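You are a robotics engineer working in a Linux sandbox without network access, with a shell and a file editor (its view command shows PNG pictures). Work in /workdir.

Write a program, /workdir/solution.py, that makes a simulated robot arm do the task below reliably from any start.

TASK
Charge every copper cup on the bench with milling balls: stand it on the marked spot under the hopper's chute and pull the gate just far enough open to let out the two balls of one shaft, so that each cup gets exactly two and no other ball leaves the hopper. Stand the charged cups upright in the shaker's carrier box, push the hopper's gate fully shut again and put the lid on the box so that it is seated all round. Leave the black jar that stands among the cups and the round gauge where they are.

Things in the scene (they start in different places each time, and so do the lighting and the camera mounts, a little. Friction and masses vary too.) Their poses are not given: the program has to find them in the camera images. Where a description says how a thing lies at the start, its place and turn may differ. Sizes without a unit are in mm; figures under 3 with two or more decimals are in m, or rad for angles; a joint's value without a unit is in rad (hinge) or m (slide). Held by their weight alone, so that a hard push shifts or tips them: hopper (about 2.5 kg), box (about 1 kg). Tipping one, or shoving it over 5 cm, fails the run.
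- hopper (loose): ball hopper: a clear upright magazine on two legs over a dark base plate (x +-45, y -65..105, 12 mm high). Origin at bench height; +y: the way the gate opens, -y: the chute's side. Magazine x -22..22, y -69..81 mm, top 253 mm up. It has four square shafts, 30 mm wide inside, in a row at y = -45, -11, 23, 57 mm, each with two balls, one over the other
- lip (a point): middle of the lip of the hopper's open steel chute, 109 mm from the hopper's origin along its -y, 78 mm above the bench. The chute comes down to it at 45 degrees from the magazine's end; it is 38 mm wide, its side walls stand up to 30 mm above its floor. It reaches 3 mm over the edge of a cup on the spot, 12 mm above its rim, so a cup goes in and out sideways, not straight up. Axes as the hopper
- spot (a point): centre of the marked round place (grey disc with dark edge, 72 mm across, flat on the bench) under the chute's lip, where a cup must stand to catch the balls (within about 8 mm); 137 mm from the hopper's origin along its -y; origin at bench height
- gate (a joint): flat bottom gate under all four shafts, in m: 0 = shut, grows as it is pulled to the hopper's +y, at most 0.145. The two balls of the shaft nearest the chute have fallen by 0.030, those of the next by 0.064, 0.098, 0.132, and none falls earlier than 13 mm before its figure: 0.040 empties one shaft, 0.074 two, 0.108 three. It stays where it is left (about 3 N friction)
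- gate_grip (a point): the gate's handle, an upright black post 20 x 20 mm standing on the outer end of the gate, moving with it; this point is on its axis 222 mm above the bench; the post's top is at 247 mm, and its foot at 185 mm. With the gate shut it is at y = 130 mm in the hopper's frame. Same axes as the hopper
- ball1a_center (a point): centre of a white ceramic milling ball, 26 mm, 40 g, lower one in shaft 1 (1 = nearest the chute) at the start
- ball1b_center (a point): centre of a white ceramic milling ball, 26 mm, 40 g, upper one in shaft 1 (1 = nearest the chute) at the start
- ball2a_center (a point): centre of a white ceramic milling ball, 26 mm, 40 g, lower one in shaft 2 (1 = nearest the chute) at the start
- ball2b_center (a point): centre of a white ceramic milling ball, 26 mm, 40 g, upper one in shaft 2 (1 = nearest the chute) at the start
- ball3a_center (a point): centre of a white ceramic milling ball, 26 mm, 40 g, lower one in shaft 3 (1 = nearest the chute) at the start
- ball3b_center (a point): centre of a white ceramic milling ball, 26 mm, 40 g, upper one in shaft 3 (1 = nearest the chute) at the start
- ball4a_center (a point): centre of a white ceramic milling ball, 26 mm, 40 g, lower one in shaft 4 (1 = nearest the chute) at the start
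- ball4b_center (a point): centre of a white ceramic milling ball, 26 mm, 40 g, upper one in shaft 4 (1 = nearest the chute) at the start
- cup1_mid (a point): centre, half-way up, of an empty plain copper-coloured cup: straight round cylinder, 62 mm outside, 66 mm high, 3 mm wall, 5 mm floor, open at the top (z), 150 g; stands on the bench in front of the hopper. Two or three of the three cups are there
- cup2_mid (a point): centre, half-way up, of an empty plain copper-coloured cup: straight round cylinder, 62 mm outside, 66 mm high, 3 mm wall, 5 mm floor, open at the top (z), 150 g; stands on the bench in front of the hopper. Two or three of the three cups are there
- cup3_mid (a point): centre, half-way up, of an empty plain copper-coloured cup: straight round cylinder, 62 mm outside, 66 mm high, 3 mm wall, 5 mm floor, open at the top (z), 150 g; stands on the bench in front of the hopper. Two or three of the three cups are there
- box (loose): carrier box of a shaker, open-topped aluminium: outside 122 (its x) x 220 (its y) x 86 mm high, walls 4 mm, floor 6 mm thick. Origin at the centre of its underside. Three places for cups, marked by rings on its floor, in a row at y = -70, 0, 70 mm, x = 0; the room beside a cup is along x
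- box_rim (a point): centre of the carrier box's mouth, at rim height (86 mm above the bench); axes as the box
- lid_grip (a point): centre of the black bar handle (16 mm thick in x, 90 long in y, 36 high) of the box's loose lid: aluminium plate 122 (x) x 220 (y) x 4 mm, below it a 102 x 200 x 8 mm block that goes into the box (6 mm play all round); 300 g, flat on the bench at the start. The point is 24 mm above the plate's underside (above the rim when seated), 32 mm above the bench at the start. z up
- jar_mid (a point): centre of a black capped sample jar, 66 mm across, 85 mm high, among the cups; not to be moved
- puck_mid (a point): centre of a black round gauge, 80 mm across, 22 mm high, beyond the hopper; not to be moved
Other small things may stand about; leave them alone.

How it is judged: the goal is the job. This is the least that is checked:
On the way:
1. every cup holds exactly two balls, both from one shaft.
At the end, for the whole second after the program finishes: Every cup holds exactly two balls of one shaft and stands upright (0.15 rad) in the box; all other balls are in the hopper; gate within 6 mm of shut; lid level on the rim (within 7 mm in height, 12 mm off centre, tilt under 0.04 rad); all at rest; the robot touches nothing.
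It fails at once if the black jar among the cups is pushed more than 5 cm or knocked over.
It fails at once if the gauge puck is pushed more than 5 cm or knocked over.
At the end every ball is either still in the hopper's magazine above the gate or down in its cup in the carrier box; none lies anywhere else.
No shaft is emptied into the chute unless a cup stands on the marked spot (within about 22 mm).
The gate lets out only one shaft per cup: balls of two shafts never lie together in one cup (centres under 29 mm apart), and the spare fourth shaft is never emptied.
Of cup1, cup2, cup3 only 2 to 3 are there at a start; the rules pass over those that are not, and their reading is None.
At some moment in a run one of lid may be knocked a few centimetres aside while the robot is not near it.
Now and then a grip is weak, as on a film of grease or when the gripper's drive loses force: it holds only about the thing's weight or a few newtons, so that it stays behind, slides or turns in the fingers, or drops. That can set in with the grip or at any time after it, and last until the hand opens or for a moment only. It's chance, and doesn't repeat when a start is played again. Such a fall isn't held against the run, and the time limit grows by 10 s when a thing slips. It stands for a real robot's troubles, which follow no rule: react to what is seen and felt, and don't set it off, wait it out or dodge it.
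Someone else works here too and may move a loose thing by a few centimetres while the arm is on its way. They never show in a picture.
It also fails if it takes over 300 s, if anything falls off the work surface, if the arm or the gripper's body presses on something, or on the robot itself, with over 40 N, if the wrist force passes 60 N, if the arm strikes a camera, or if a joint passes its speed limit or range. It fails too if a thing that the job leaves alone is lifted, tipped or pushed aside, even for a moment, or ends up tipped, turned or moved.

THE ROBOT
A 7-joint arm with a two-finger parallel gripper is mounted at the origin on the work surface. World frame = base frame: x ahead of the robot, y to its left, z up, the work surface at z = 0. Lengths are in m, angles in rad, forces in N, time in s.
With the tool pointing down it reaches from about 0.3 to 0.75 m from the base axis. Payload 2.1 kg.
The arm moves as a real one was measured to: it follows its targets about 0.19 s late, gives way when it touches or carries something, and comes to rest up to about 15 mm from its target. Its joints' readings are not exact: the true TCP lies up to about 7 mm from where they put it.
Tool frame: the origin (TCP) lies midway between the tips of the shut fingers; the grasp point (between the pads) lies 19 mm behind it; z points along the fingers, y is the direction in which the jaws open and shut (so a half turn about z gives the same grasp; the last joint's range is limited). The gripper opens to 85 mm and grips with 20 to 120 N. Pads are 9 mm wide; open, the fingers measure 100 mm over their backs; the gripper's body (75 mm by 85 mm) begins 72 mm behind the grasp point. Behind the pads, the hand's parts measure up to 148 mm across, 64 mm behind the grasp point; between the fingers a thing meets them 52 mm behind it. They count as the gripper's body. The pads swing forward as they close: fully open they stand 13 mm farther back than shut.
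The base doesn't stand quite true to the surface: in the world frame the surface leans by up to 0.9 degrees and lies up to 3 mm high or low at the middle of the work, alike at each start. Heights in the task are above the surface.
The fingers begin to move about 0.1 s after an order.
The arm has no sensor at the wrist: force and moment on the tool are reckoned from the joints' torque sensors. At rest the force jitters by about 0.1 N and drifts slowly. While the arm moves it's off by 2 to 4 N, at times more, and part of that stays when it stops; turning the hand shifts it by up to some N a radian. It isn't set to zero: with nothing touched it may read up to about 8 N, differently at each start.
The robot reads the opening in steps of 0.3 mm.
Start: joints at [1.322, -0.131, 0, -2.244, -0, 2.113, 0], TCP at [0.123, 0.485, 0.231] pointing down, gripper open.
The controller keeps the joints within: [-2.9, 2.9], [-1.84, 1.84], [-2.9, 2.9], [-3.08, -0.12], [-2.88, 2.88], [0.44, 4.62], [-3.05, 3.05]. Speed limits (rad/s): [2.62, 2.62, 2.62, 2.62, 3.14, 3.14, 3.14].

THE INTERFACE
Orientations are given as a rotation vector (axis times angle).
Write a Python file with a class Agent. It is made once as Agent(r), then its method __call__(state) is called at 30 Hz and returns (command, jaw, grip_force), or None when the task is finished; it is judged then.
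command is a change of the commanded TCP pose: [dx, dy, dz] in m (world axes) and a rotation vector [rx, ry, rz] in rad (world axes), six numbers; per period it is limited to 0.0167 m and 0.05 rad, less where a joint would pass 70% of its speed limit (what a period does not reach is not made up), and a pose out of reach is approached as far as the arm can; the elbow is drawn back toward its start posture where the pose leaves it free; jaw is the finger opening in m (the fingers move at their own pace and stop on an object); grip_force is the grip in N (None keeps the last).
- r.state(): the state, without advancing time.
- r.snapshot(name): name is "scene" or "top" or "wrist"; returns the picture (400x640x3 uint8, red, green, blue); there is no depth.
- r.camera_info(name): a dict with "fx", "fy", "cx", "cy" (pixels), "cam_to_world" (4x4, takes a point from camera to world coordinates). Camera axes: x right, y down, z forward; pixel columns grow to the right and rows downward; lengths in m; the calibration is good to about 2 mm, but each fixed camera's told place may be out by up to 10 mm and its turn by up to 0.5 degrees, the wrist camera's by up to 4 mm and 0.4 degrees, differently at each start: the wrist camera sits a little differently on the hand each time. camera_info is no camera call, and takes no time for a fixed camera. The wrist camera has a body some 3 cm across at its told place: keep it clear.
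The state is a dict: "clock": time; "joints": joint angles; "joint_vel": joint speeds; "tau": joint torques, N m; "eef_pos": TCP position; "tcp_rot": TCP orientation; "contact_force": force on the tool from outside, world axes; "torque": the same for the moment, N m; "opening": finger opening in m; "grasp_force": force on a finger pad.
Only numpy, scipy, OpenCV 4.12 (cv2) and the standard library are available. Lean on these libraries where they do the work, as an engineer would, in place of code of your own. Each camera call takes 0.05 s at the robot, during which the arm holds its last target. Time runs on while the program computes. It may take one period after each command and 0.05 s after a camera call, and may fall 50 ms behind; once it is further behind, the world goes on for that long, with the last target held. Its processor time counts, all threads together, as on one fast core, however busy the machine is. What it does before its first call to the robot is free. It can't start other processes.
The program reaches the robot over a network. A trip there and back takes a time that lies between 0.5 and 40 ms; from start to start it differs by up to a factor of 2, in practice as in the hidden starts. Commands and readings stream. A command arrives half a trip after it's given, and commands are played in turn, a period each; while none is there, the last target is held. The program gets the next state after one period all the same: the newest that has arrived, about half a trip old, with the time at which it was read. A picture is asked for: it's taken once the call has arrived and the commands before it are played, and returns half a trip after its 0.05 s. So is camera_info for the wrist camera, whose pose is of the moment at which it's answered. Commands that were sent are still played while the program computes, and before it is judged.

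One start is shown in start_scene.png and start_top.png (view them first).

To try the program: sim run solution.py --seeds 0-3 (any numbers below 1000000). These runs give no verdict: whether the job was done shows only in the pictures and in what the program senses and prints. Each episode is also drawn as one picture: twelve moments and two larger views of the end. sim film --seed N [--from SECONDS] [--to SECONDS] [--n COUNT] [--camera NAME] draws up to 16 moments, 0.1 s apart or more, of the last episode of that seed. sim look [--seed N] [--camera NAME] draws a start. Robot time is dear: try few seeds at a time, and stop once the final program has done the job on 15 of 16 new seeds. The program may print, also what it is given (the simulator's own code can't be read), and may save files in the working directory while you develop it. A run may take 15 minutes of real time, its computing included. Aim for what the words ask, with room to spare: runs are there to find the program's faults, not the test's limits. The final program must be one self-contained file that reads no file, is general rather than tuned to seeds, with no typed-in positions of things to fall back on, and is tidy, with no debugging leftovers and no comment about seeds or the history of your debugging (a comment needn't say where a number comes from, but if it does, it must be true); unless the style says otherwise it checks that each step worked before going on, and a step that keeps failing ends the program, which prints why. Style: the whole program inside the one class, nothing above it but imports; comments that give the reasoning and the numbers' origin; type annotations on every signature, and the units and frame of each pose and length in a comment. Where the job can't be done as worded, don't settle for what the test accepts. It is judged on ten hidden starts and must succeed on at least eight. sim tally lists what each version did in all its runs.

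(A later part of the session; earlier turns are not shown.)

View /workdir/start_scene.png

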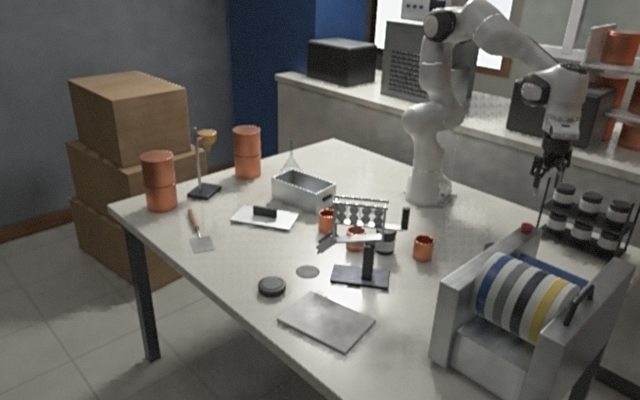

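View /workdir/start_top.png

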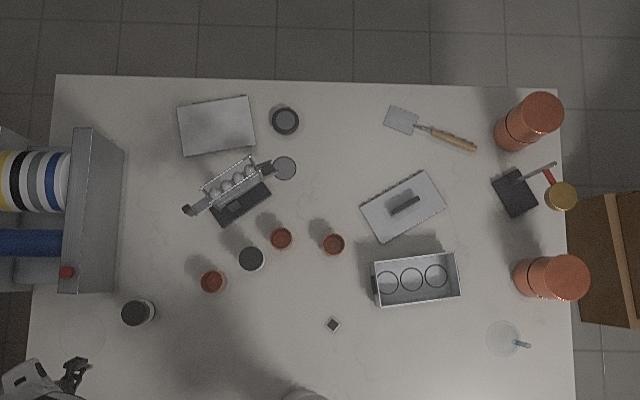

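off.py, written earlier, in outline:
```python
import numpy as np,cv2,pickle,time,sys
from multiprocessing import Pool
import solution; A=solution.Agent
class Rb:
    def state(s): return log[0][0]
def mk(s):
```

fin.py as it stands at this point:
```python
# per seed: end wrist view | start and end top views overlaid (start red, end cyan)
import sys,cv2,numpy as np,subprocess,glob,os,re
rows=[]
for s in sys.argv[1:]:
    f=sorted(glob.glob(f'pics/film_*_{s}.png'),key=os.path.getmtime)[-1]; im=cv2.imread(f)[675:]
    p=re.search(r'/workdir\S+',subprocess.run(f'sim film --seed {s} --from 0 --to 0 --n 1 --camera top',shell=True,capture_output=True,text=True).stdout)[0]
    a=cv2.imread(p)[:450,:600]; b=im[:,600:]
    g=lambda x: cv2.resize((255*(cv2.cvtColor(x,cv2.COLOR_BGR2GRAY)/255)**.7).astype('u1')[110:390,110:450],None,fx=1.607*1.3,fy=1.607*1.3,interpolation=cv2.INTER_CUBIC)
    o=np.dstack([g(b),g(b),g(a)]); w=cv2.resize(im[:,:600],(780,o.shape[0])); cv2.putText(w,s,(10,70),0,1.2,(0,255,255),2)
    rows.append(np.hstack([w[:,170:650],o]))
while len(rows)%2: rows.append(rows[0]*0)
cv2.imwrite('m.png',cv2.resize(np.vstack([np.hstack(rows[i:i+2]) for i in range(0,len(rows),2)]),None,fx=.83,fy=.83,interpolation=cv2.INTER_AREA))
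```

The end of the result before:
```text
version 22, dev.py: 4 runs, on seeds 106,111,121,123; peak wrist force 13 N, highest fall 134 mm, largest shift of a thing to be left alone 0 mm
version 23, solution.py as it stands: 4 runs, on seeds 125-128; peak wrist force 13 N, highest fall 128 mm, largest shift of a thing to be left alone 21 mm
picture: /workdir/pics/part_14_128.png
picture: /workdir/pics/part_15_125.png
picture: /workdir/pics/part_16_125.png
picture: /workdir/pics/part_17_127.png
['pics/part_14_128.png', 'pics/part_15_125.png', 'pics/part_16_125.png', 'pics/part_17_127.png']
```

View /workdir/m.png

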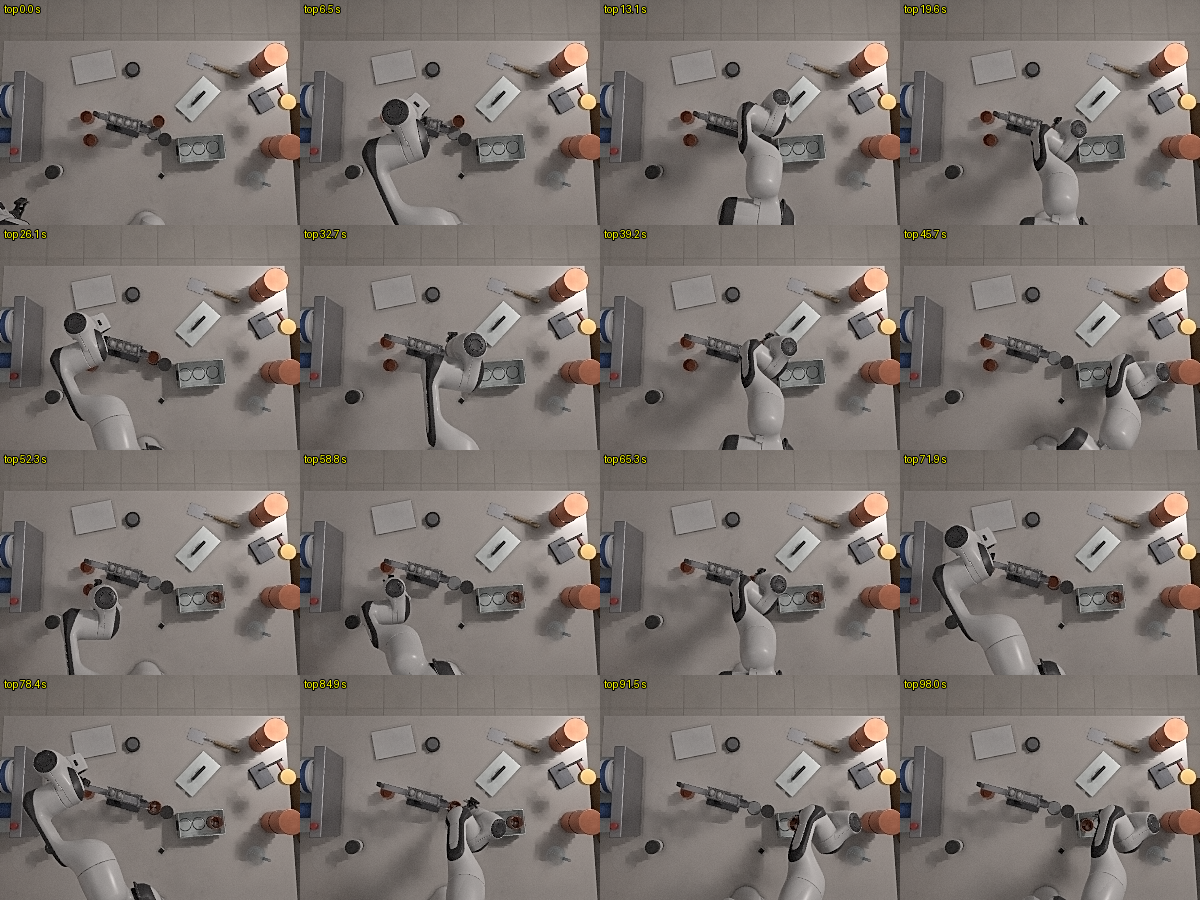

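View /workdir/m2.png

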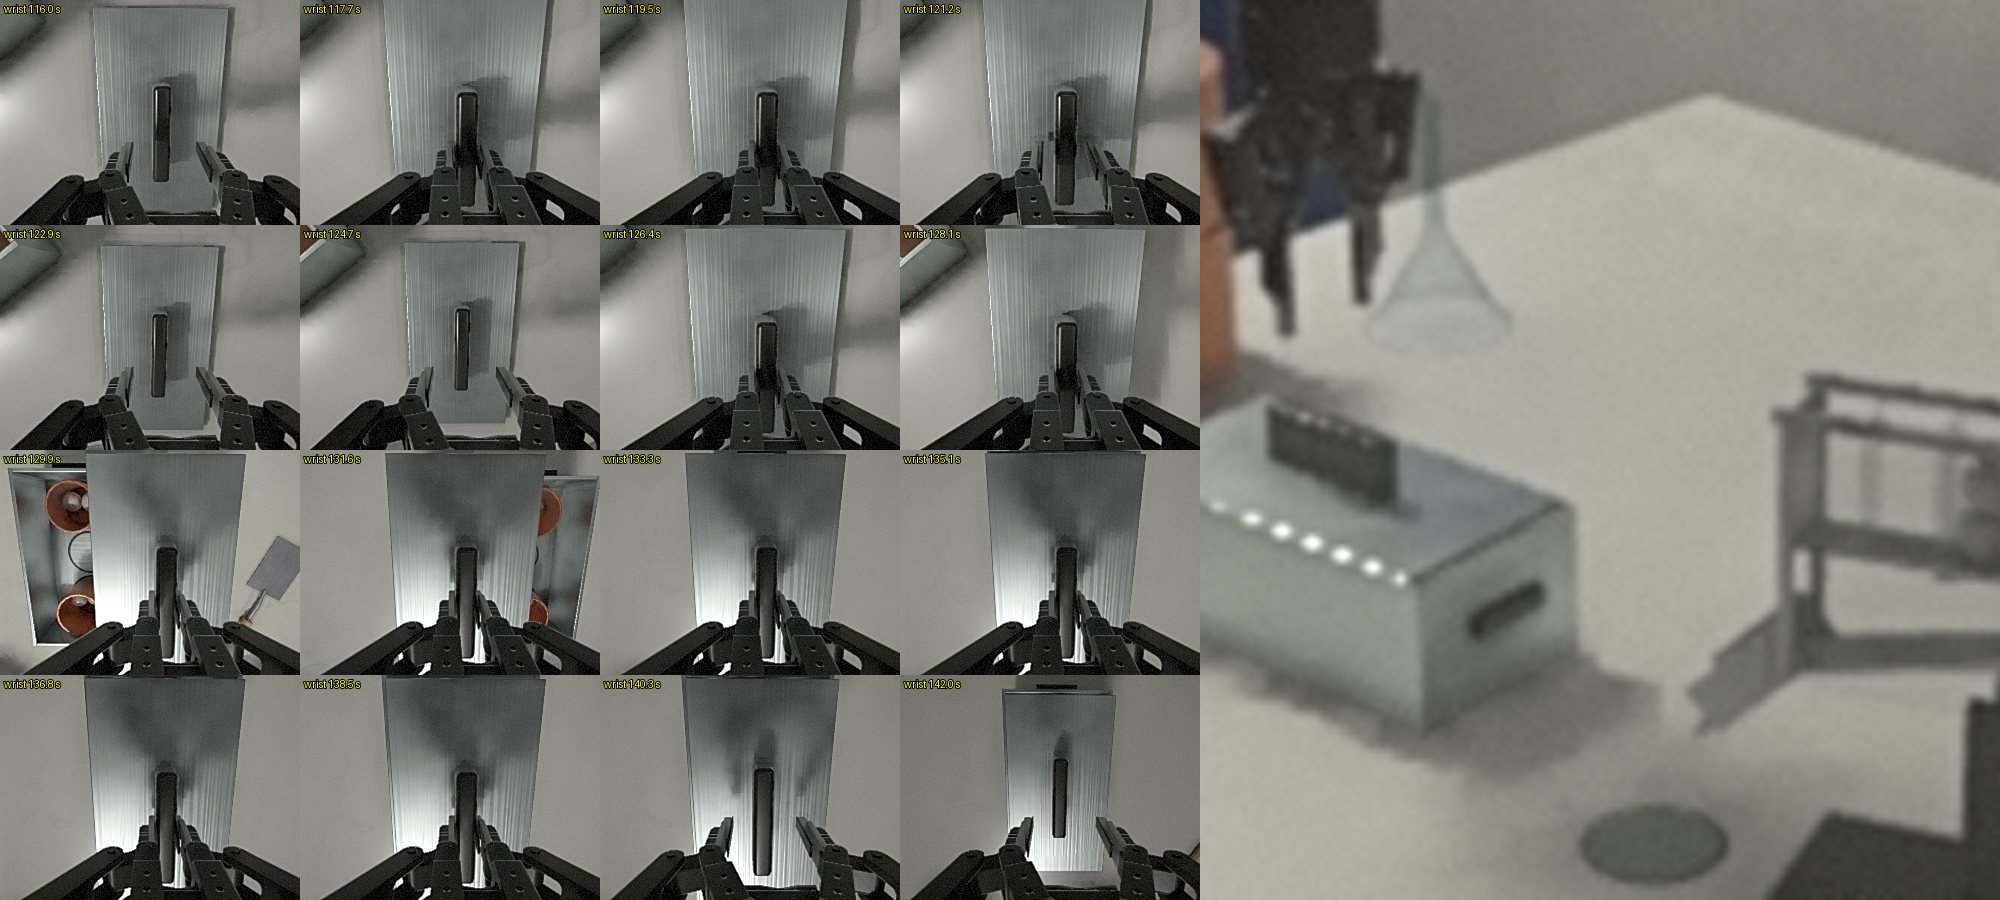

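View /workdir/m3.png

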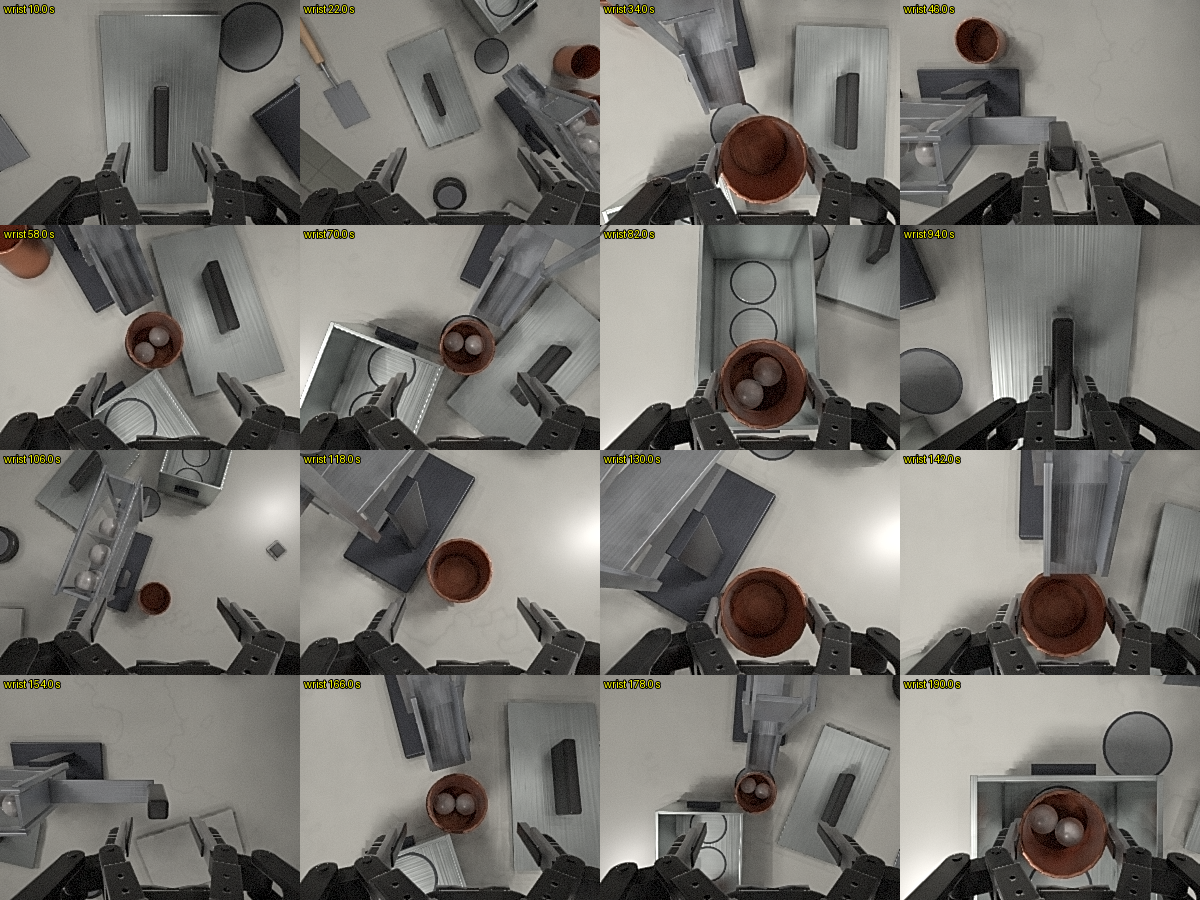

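```bash
cd /workdir && sim film --seed 128 --from 13 --to 24 --n 12 --camera wrist; sim film --seed 128 --from 34 --to 45 --n 12 --camera wrist; sim film --seed 128 --from 61 --to 89 --n 16 --camera wrist;  python3 - <<'E'
import cv2,glob,os,numpy as np
f=sorted(glob.glob('pics/part_*'),key=os.path.getmtime)[-3:]; I=[cv2.imread(x) for x in f]; print([i.shape for i in I])
cv2.imwrite('m.png',np.vstack(I[:2])); cv2.imwrite('m2.png',I[2])
E
```

View /workdir/m.png

View /workdir/m2.png

```text
picture: /workdir/pics/part_18_128.png
picture: /workdir/pics/part_19_128.png
picture: /workdir/pics/part_20_128.png
[(675, 1200, 3), (675, 1200, 3), (900, 1200, 3)]
```

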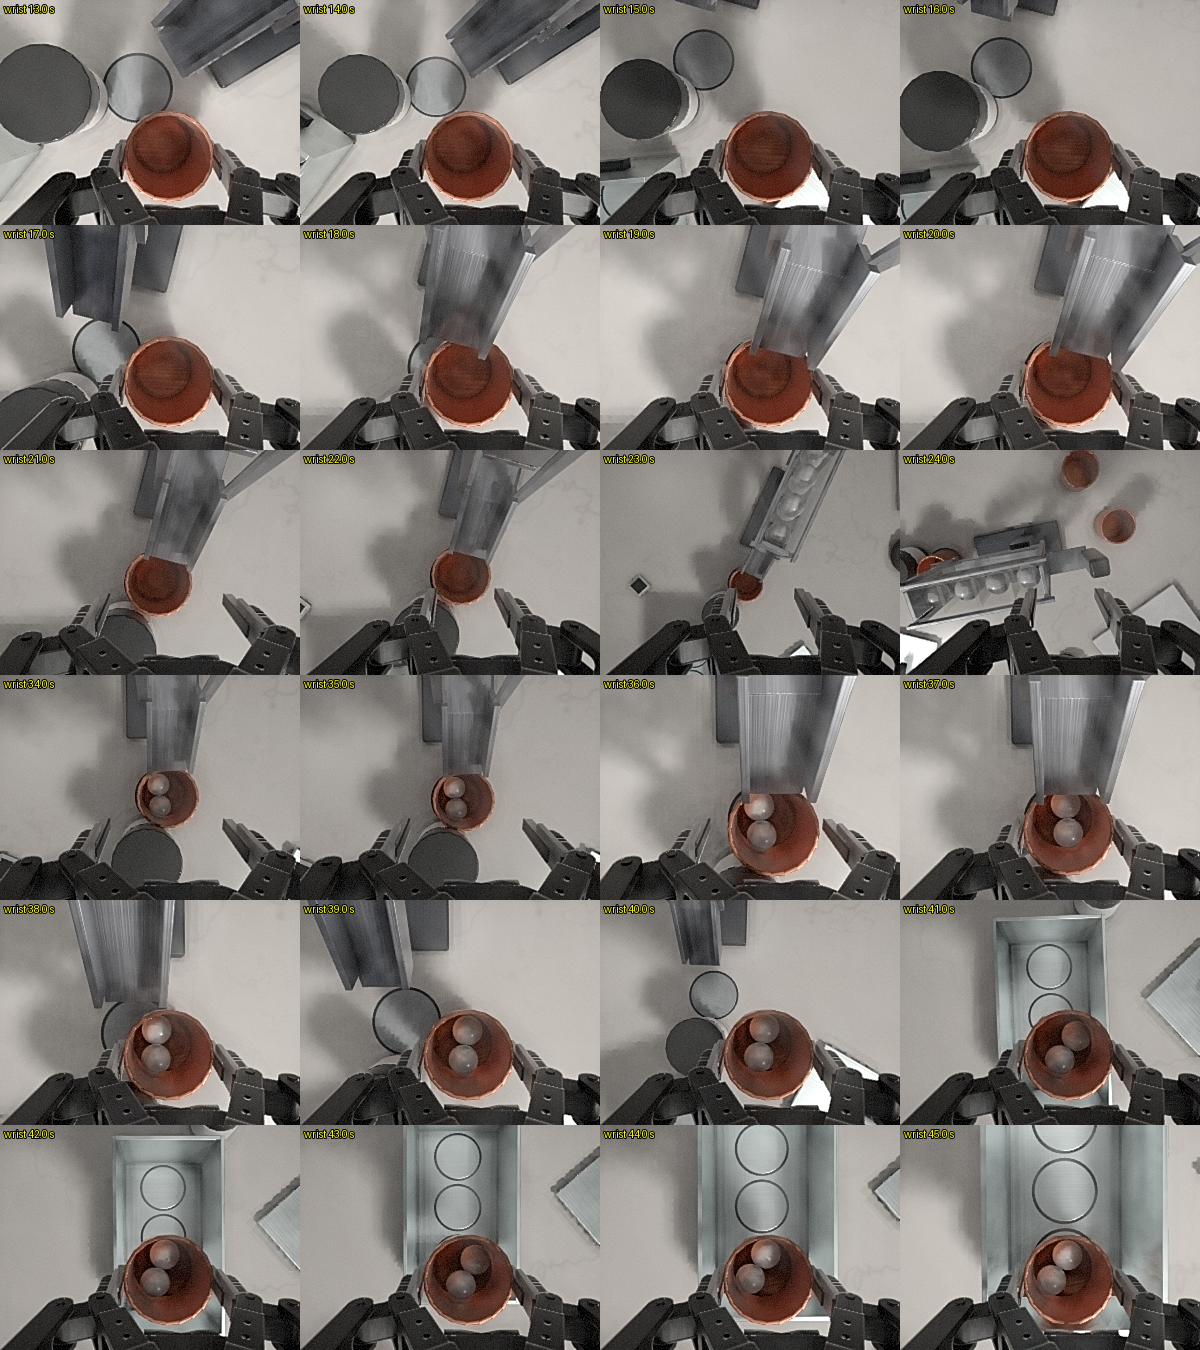

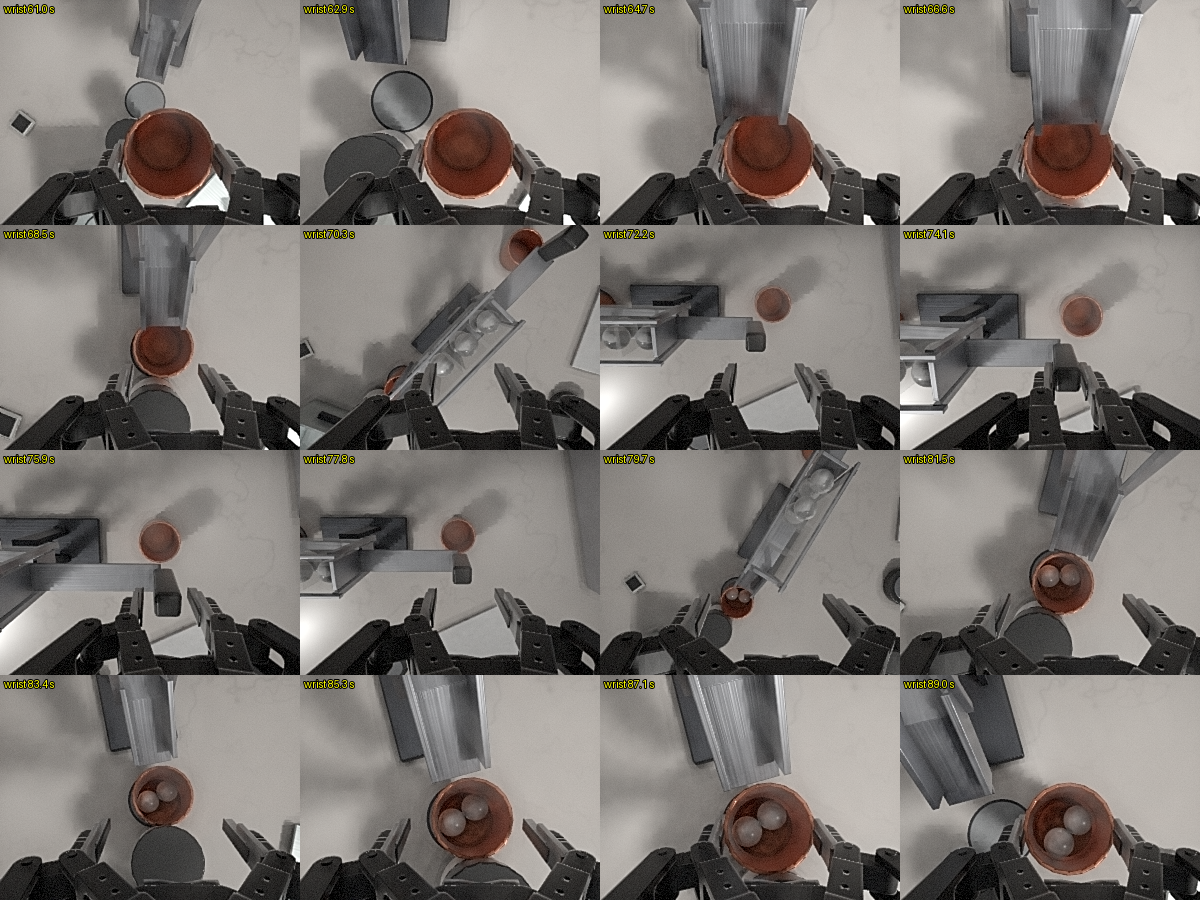

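```bash
cd /workdir && cat > t40.py <<'E'
from off import *
def job(s):
    a=mk(s); v=a.overview
    for t in a.things[1:]: a.find(v,t,.01,.05)
    sp=a.spot(); o=[]
    for k in ('jar','puck','box'):
        if not a.all_of(k): continue
        so=a.solids([t for t in a.things if t.kind!=k]); g=1e3*(a.distances(sp+(0,0,.01),so)-.031)
        g2=1e3*(a.distances(a.hopper.outward((0,a.SPOT_Y-.018,.01)),so)-.031)
        t=min(a.all_of(k),key=lambda t:np.linalg.norm(t.xy-sp[:2]))
        if g<30: o.append('%s %d slid %d at %s'%(k,g,g2,((a.hopper.inward(t.pose[:3,3])[:2]-(0,a.SPOT_Y))*1e3).round()))
    if o:
        c=a.all_of('cup'); p=a.plan_spot(c[0],a.LEANS,[a.lid,*c]); return '%d cups %d '%(s,len(c))+' | '.join(o)+' merit %s'%(p and round(p.merit*1e3))
if __name__=='__main__':
    for o in Pool(4).map(job,[*range(100),*range(200,300)]):
        if o: print(o)
E
OMP_NUM_THREADS=1 python3 t40.py
```

```text
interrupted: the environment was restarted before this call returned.
```

Call bash:
```json
{"restart": true}
```

```bash
cd /workdir && md5sum solution.py && python3 - <<'E'
import ast
t=ast.parse(open('solution.py').read())
print([type(n).__name__ for n in t.body])
for n in ast.walk(t):
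    if isinstance(n,ast.FunctionDef):
        bad=[a.arg for a in n.args.args if a.annotation is None and a.arg not in('self','cls')]
        if bad or n.returns is None or not ast.get_docstring(n): print('BAD',n.name,bad)
E
grep -n -i "seed\|debug\|pickle\|open(\|gate_zero" solution.py; timeout 360 sim run solution.py --seeds 129-132 2>&1 | tail -40
```

```text
875fe49372fb07b5c07fbf8486ba71c2  solution.py
['ImportFrom', 'ImportFrom', 'ImportFrom', 'ImportFrom', 'Import', 'Import', 'ImportFrom', 'ImportFrom', 'ClassDef']
seed 129: ran (198.37 s, 13.02 s of it while the program computed)
  peaks (forces smoothed over 0.04 s; joint_speed as a share of its limit): {'wrist_N': 10.17, 'joint_speed': 0.56}; upsets: ['lid knocked at 33.5 s']
  printed:
    72 s: the cup crept in the hand; trying again
    107 s: the cup crept in the hand; trying again
    Done: 3 cups charged and boxed, gate shut, lid seated.
seed 130: ran (126.78 s, 9.22 s of it while the program computed)
  peaks (forces smoothed over 0.04 s; joint_speed as a share of its limit): {'wrist_N': 10.93, 'joint_speed': 0.55}; upsets: ['cup1 was moved 34 mm at 9.6 s', 'lid knocked at 9.6 s']
  printed:
    Done: 2 cups charged and boxed, gate shut, lid seated.
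seed 131: ran (192.12 s, 12.02 s of it while the program computed)
  peaks (forces smoothed over 0.04 s; joint_speed as a share of its limit): {'wrist_N': 12.63, 'joint_speed': 0.53}; upsets: ['lid knocked at 21.7 s']
  printed:
    96 s: the grip on the cup is weak; trying again
    Done: 3 cups charged and boxed, gate shut, lid seated.
seed 132: ran (124.04 s, 8.02 s of it while the program computed)
  peaks (forces smoothed over 0.04 s; joint_speed as a share of its limit): {'wrist_N': 13.4, 'joint_speed': 0.56}
  printed:
    Done: 2 cups charged and boxed, gate shut, lid seated.
seed 129 drawn, picture: /workdir/pics/film_78_129.png
seed 130 drawn, picture: /workdir/pics/film_78_130.png
seed 131 drawn, picture: /workdir/pics/film_78_131.png
seed 132 drawn, picture: /workdir/pics/film_78_132.png
4 run
```

```bash
cd /workdir && (timeout 60 python3 fin.py 129 130 131 132; cp m.png mA.png) ; timeout 320 sim run solution.py --seeds 133-136 2>&1 | grep -v drawn | tail -32; timeout 40 python3 fin.py 133 134 135 136; timeout 10 sim tally | tail -2; md5sum solution.py
```

View /workdir/mA.png

View /workdir/m.png

```text
seed 133: ran (144.28 s, 10.78 s of it while the program computed)
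  peaks (forces smoothed over 0.04 s; joint_speed as a share of its limit): {'wrist_N': 10.77, 'joint_speed': 0.53}; upsets: ['cup1 was moved 21 mm at 25.2 s']
  printed:
    Done: 2 cups charged and boxed, gate shut, lid seated.
seed 134: ran (196.71 s, 13.12 s of it while the program computed)
  peaks (forces smoothed over 0.04 s; joint_speed as a share of its limit): {'wrist_N': 16.09, 'joint_speed': 0.53}; upsets: ['lid knocked at 19.7 s', 'cup1 was moved 31 mm at 67.6 s']
  printed:
    Done: 3 cups charged and boxed, gate shut, lid seated.
seed 135: ran (163.12 s, 11.25 s of it while the program computed)
  peaks (forces smoothed over 0.04 s; joint_speed as a share of its limit): {'wrist_N': 11.85, 'joint_speed': 0.49}; upsets: ['lid knocked at 24.5 s']
  printed:
    32 s: the cup crept in the hand; trying again
    110 s: the cup crept in the hand; trying again
    126 s: the gate's post is not to be seen; trying again
    143 s: the lid crept in the hand; trying again
    Done: 2 cups charged and boxed, gate shut, lid seated.
seed 136: ran (124.36 s, 9.67 s of it while the program computed)
  peaks (forces smoothed over 0.04 s; joint_speed as a share of its limit): {'wrist_N': 11.44, 'joint_speed': 0.54}; upsets: ['lid knocked at 26.0 s', 'cup1 was moved 29 mm at 53.6 s']
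  printed:
    Done: 2 cups charged and boxed, gate shut, lid seated.
4 run
version 22, dev.py: 4 runs, on seeds 106,111,121,123; peak wrist force 13 N, highest fall 134 mm, largest shift of a thing to be left alone 0 mm
version 23, solution.py as it stands: 12 runs, on seeds 125-136; peak wrist force 16 N, highest fall 134 mm, largest shift of a thing to be left alone 21 mm
875fe49372fb07b5c07fbf8486ba71c2  solution.py
```

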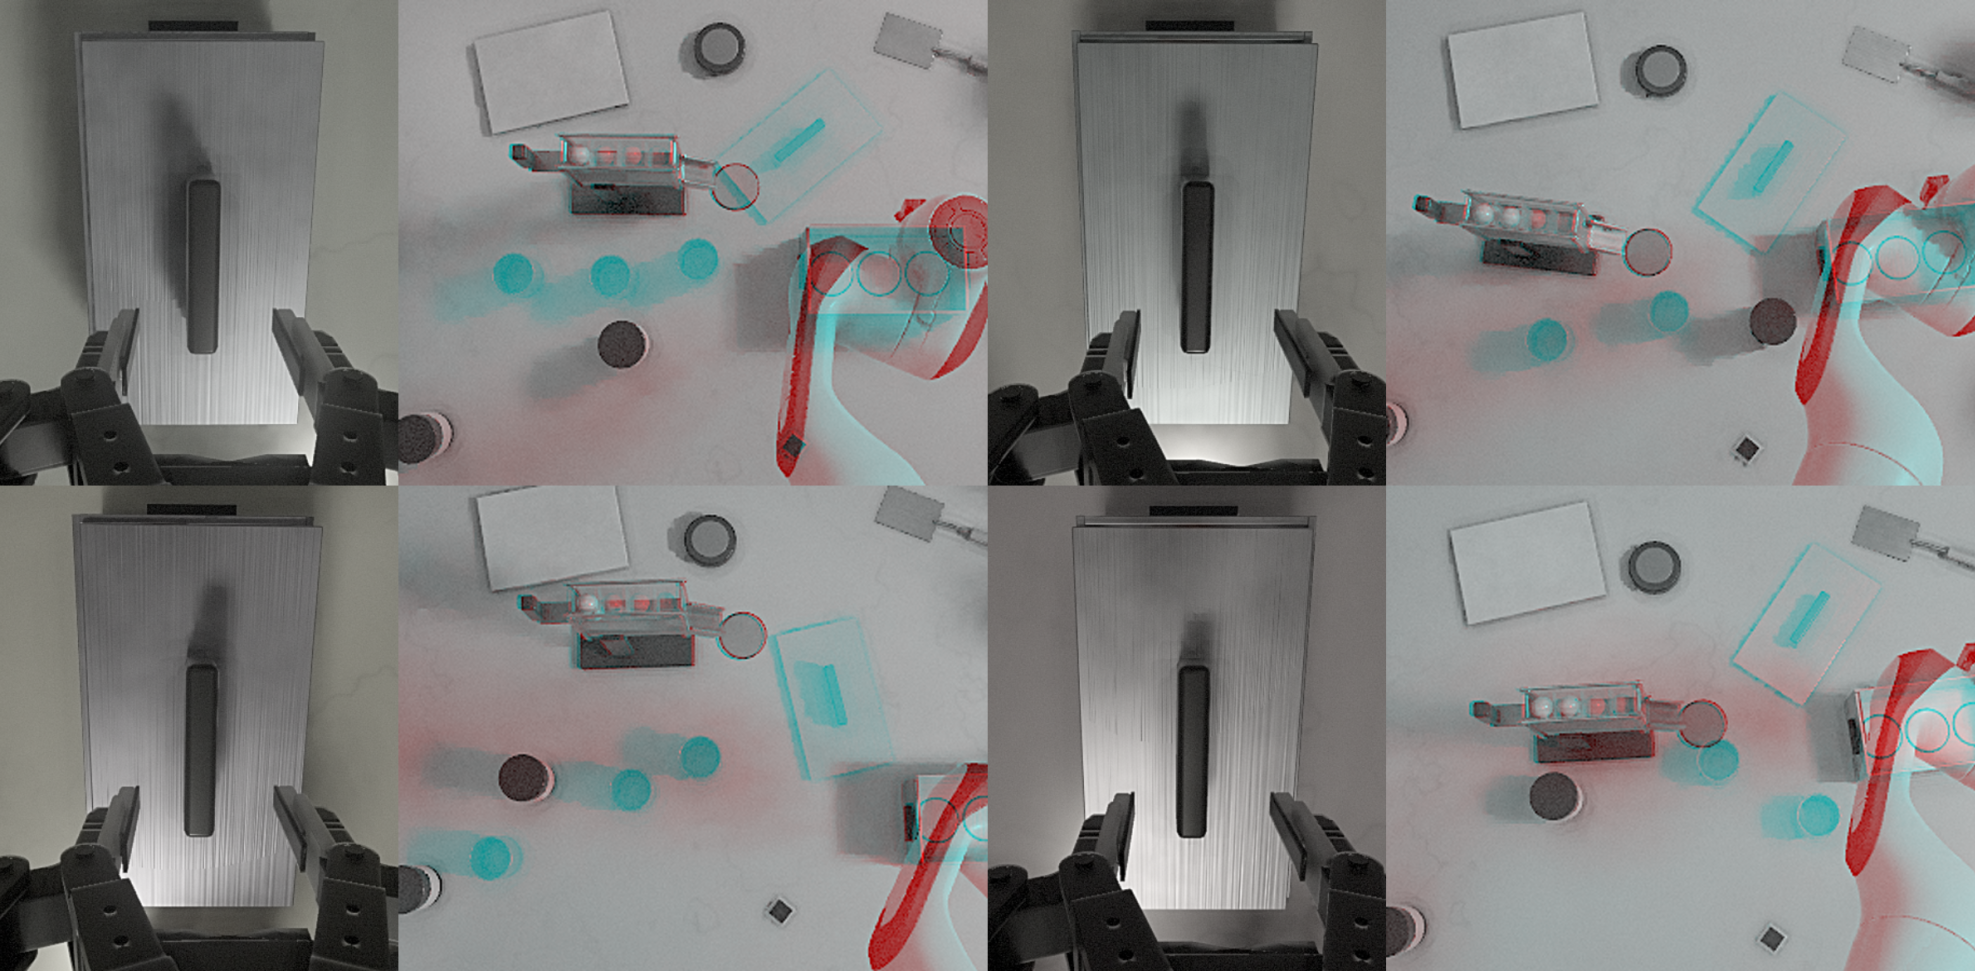

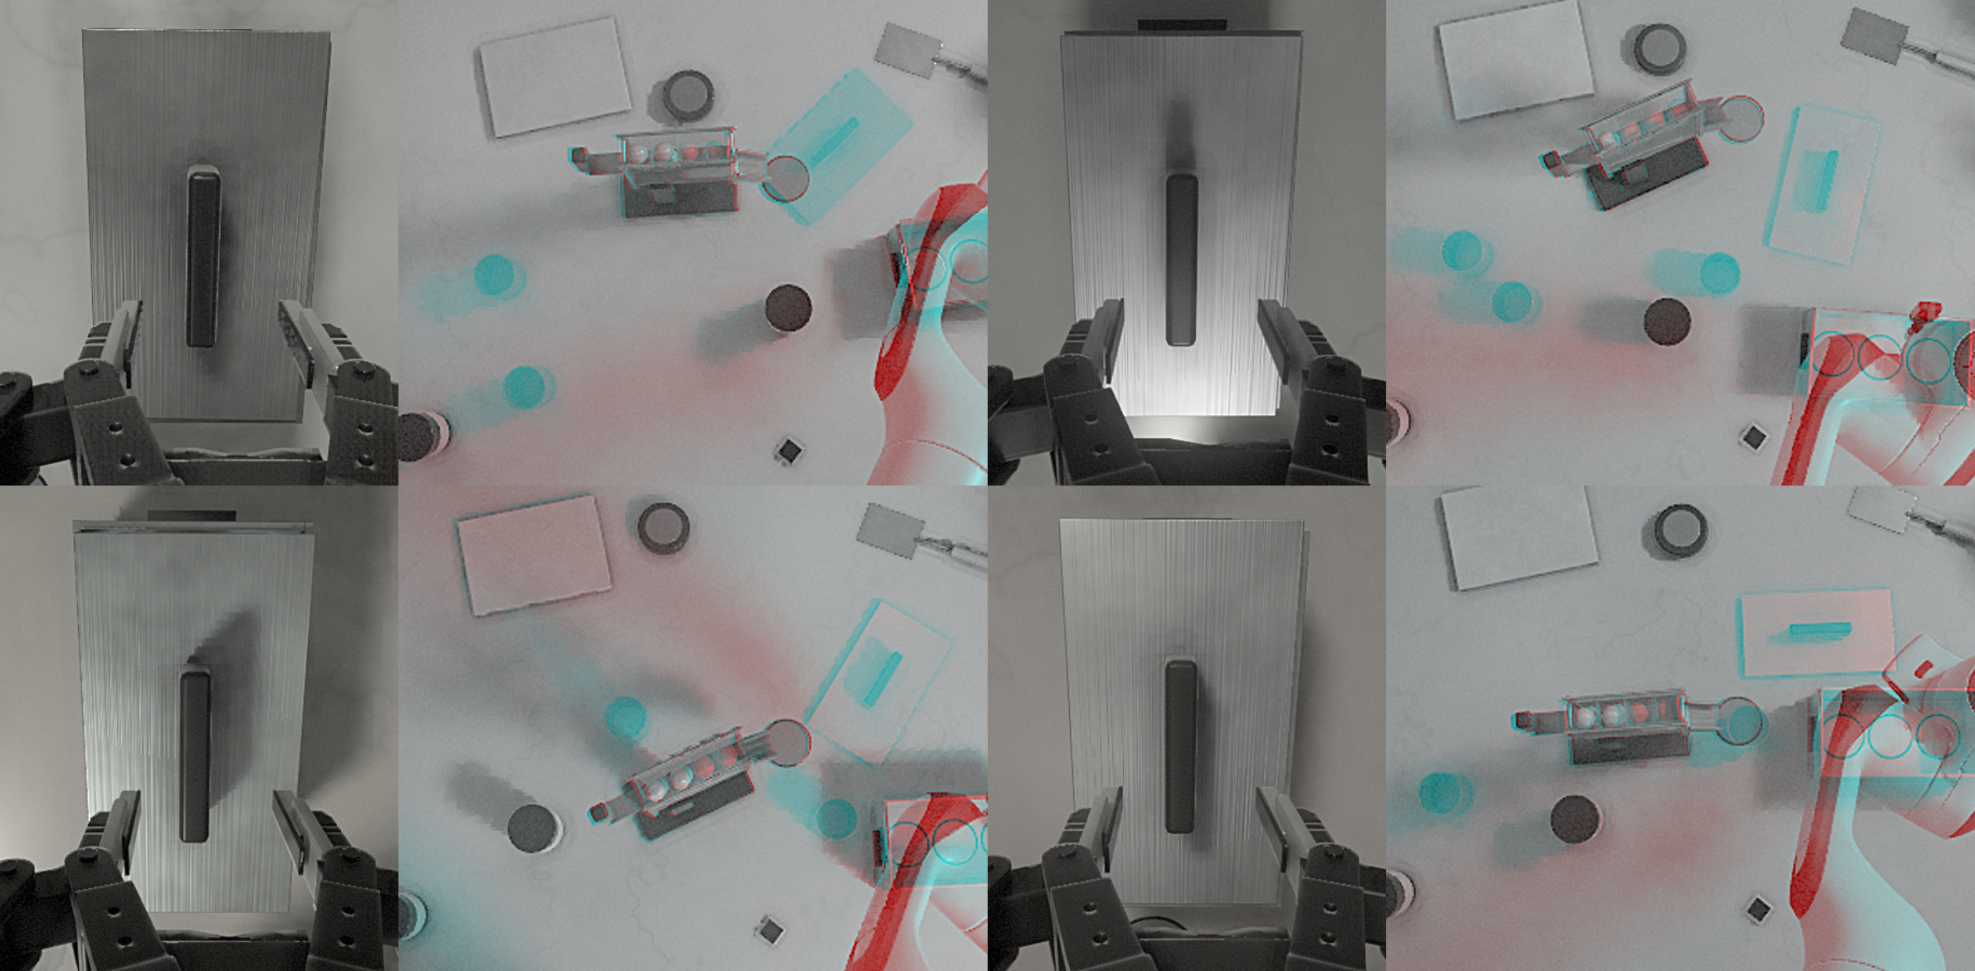

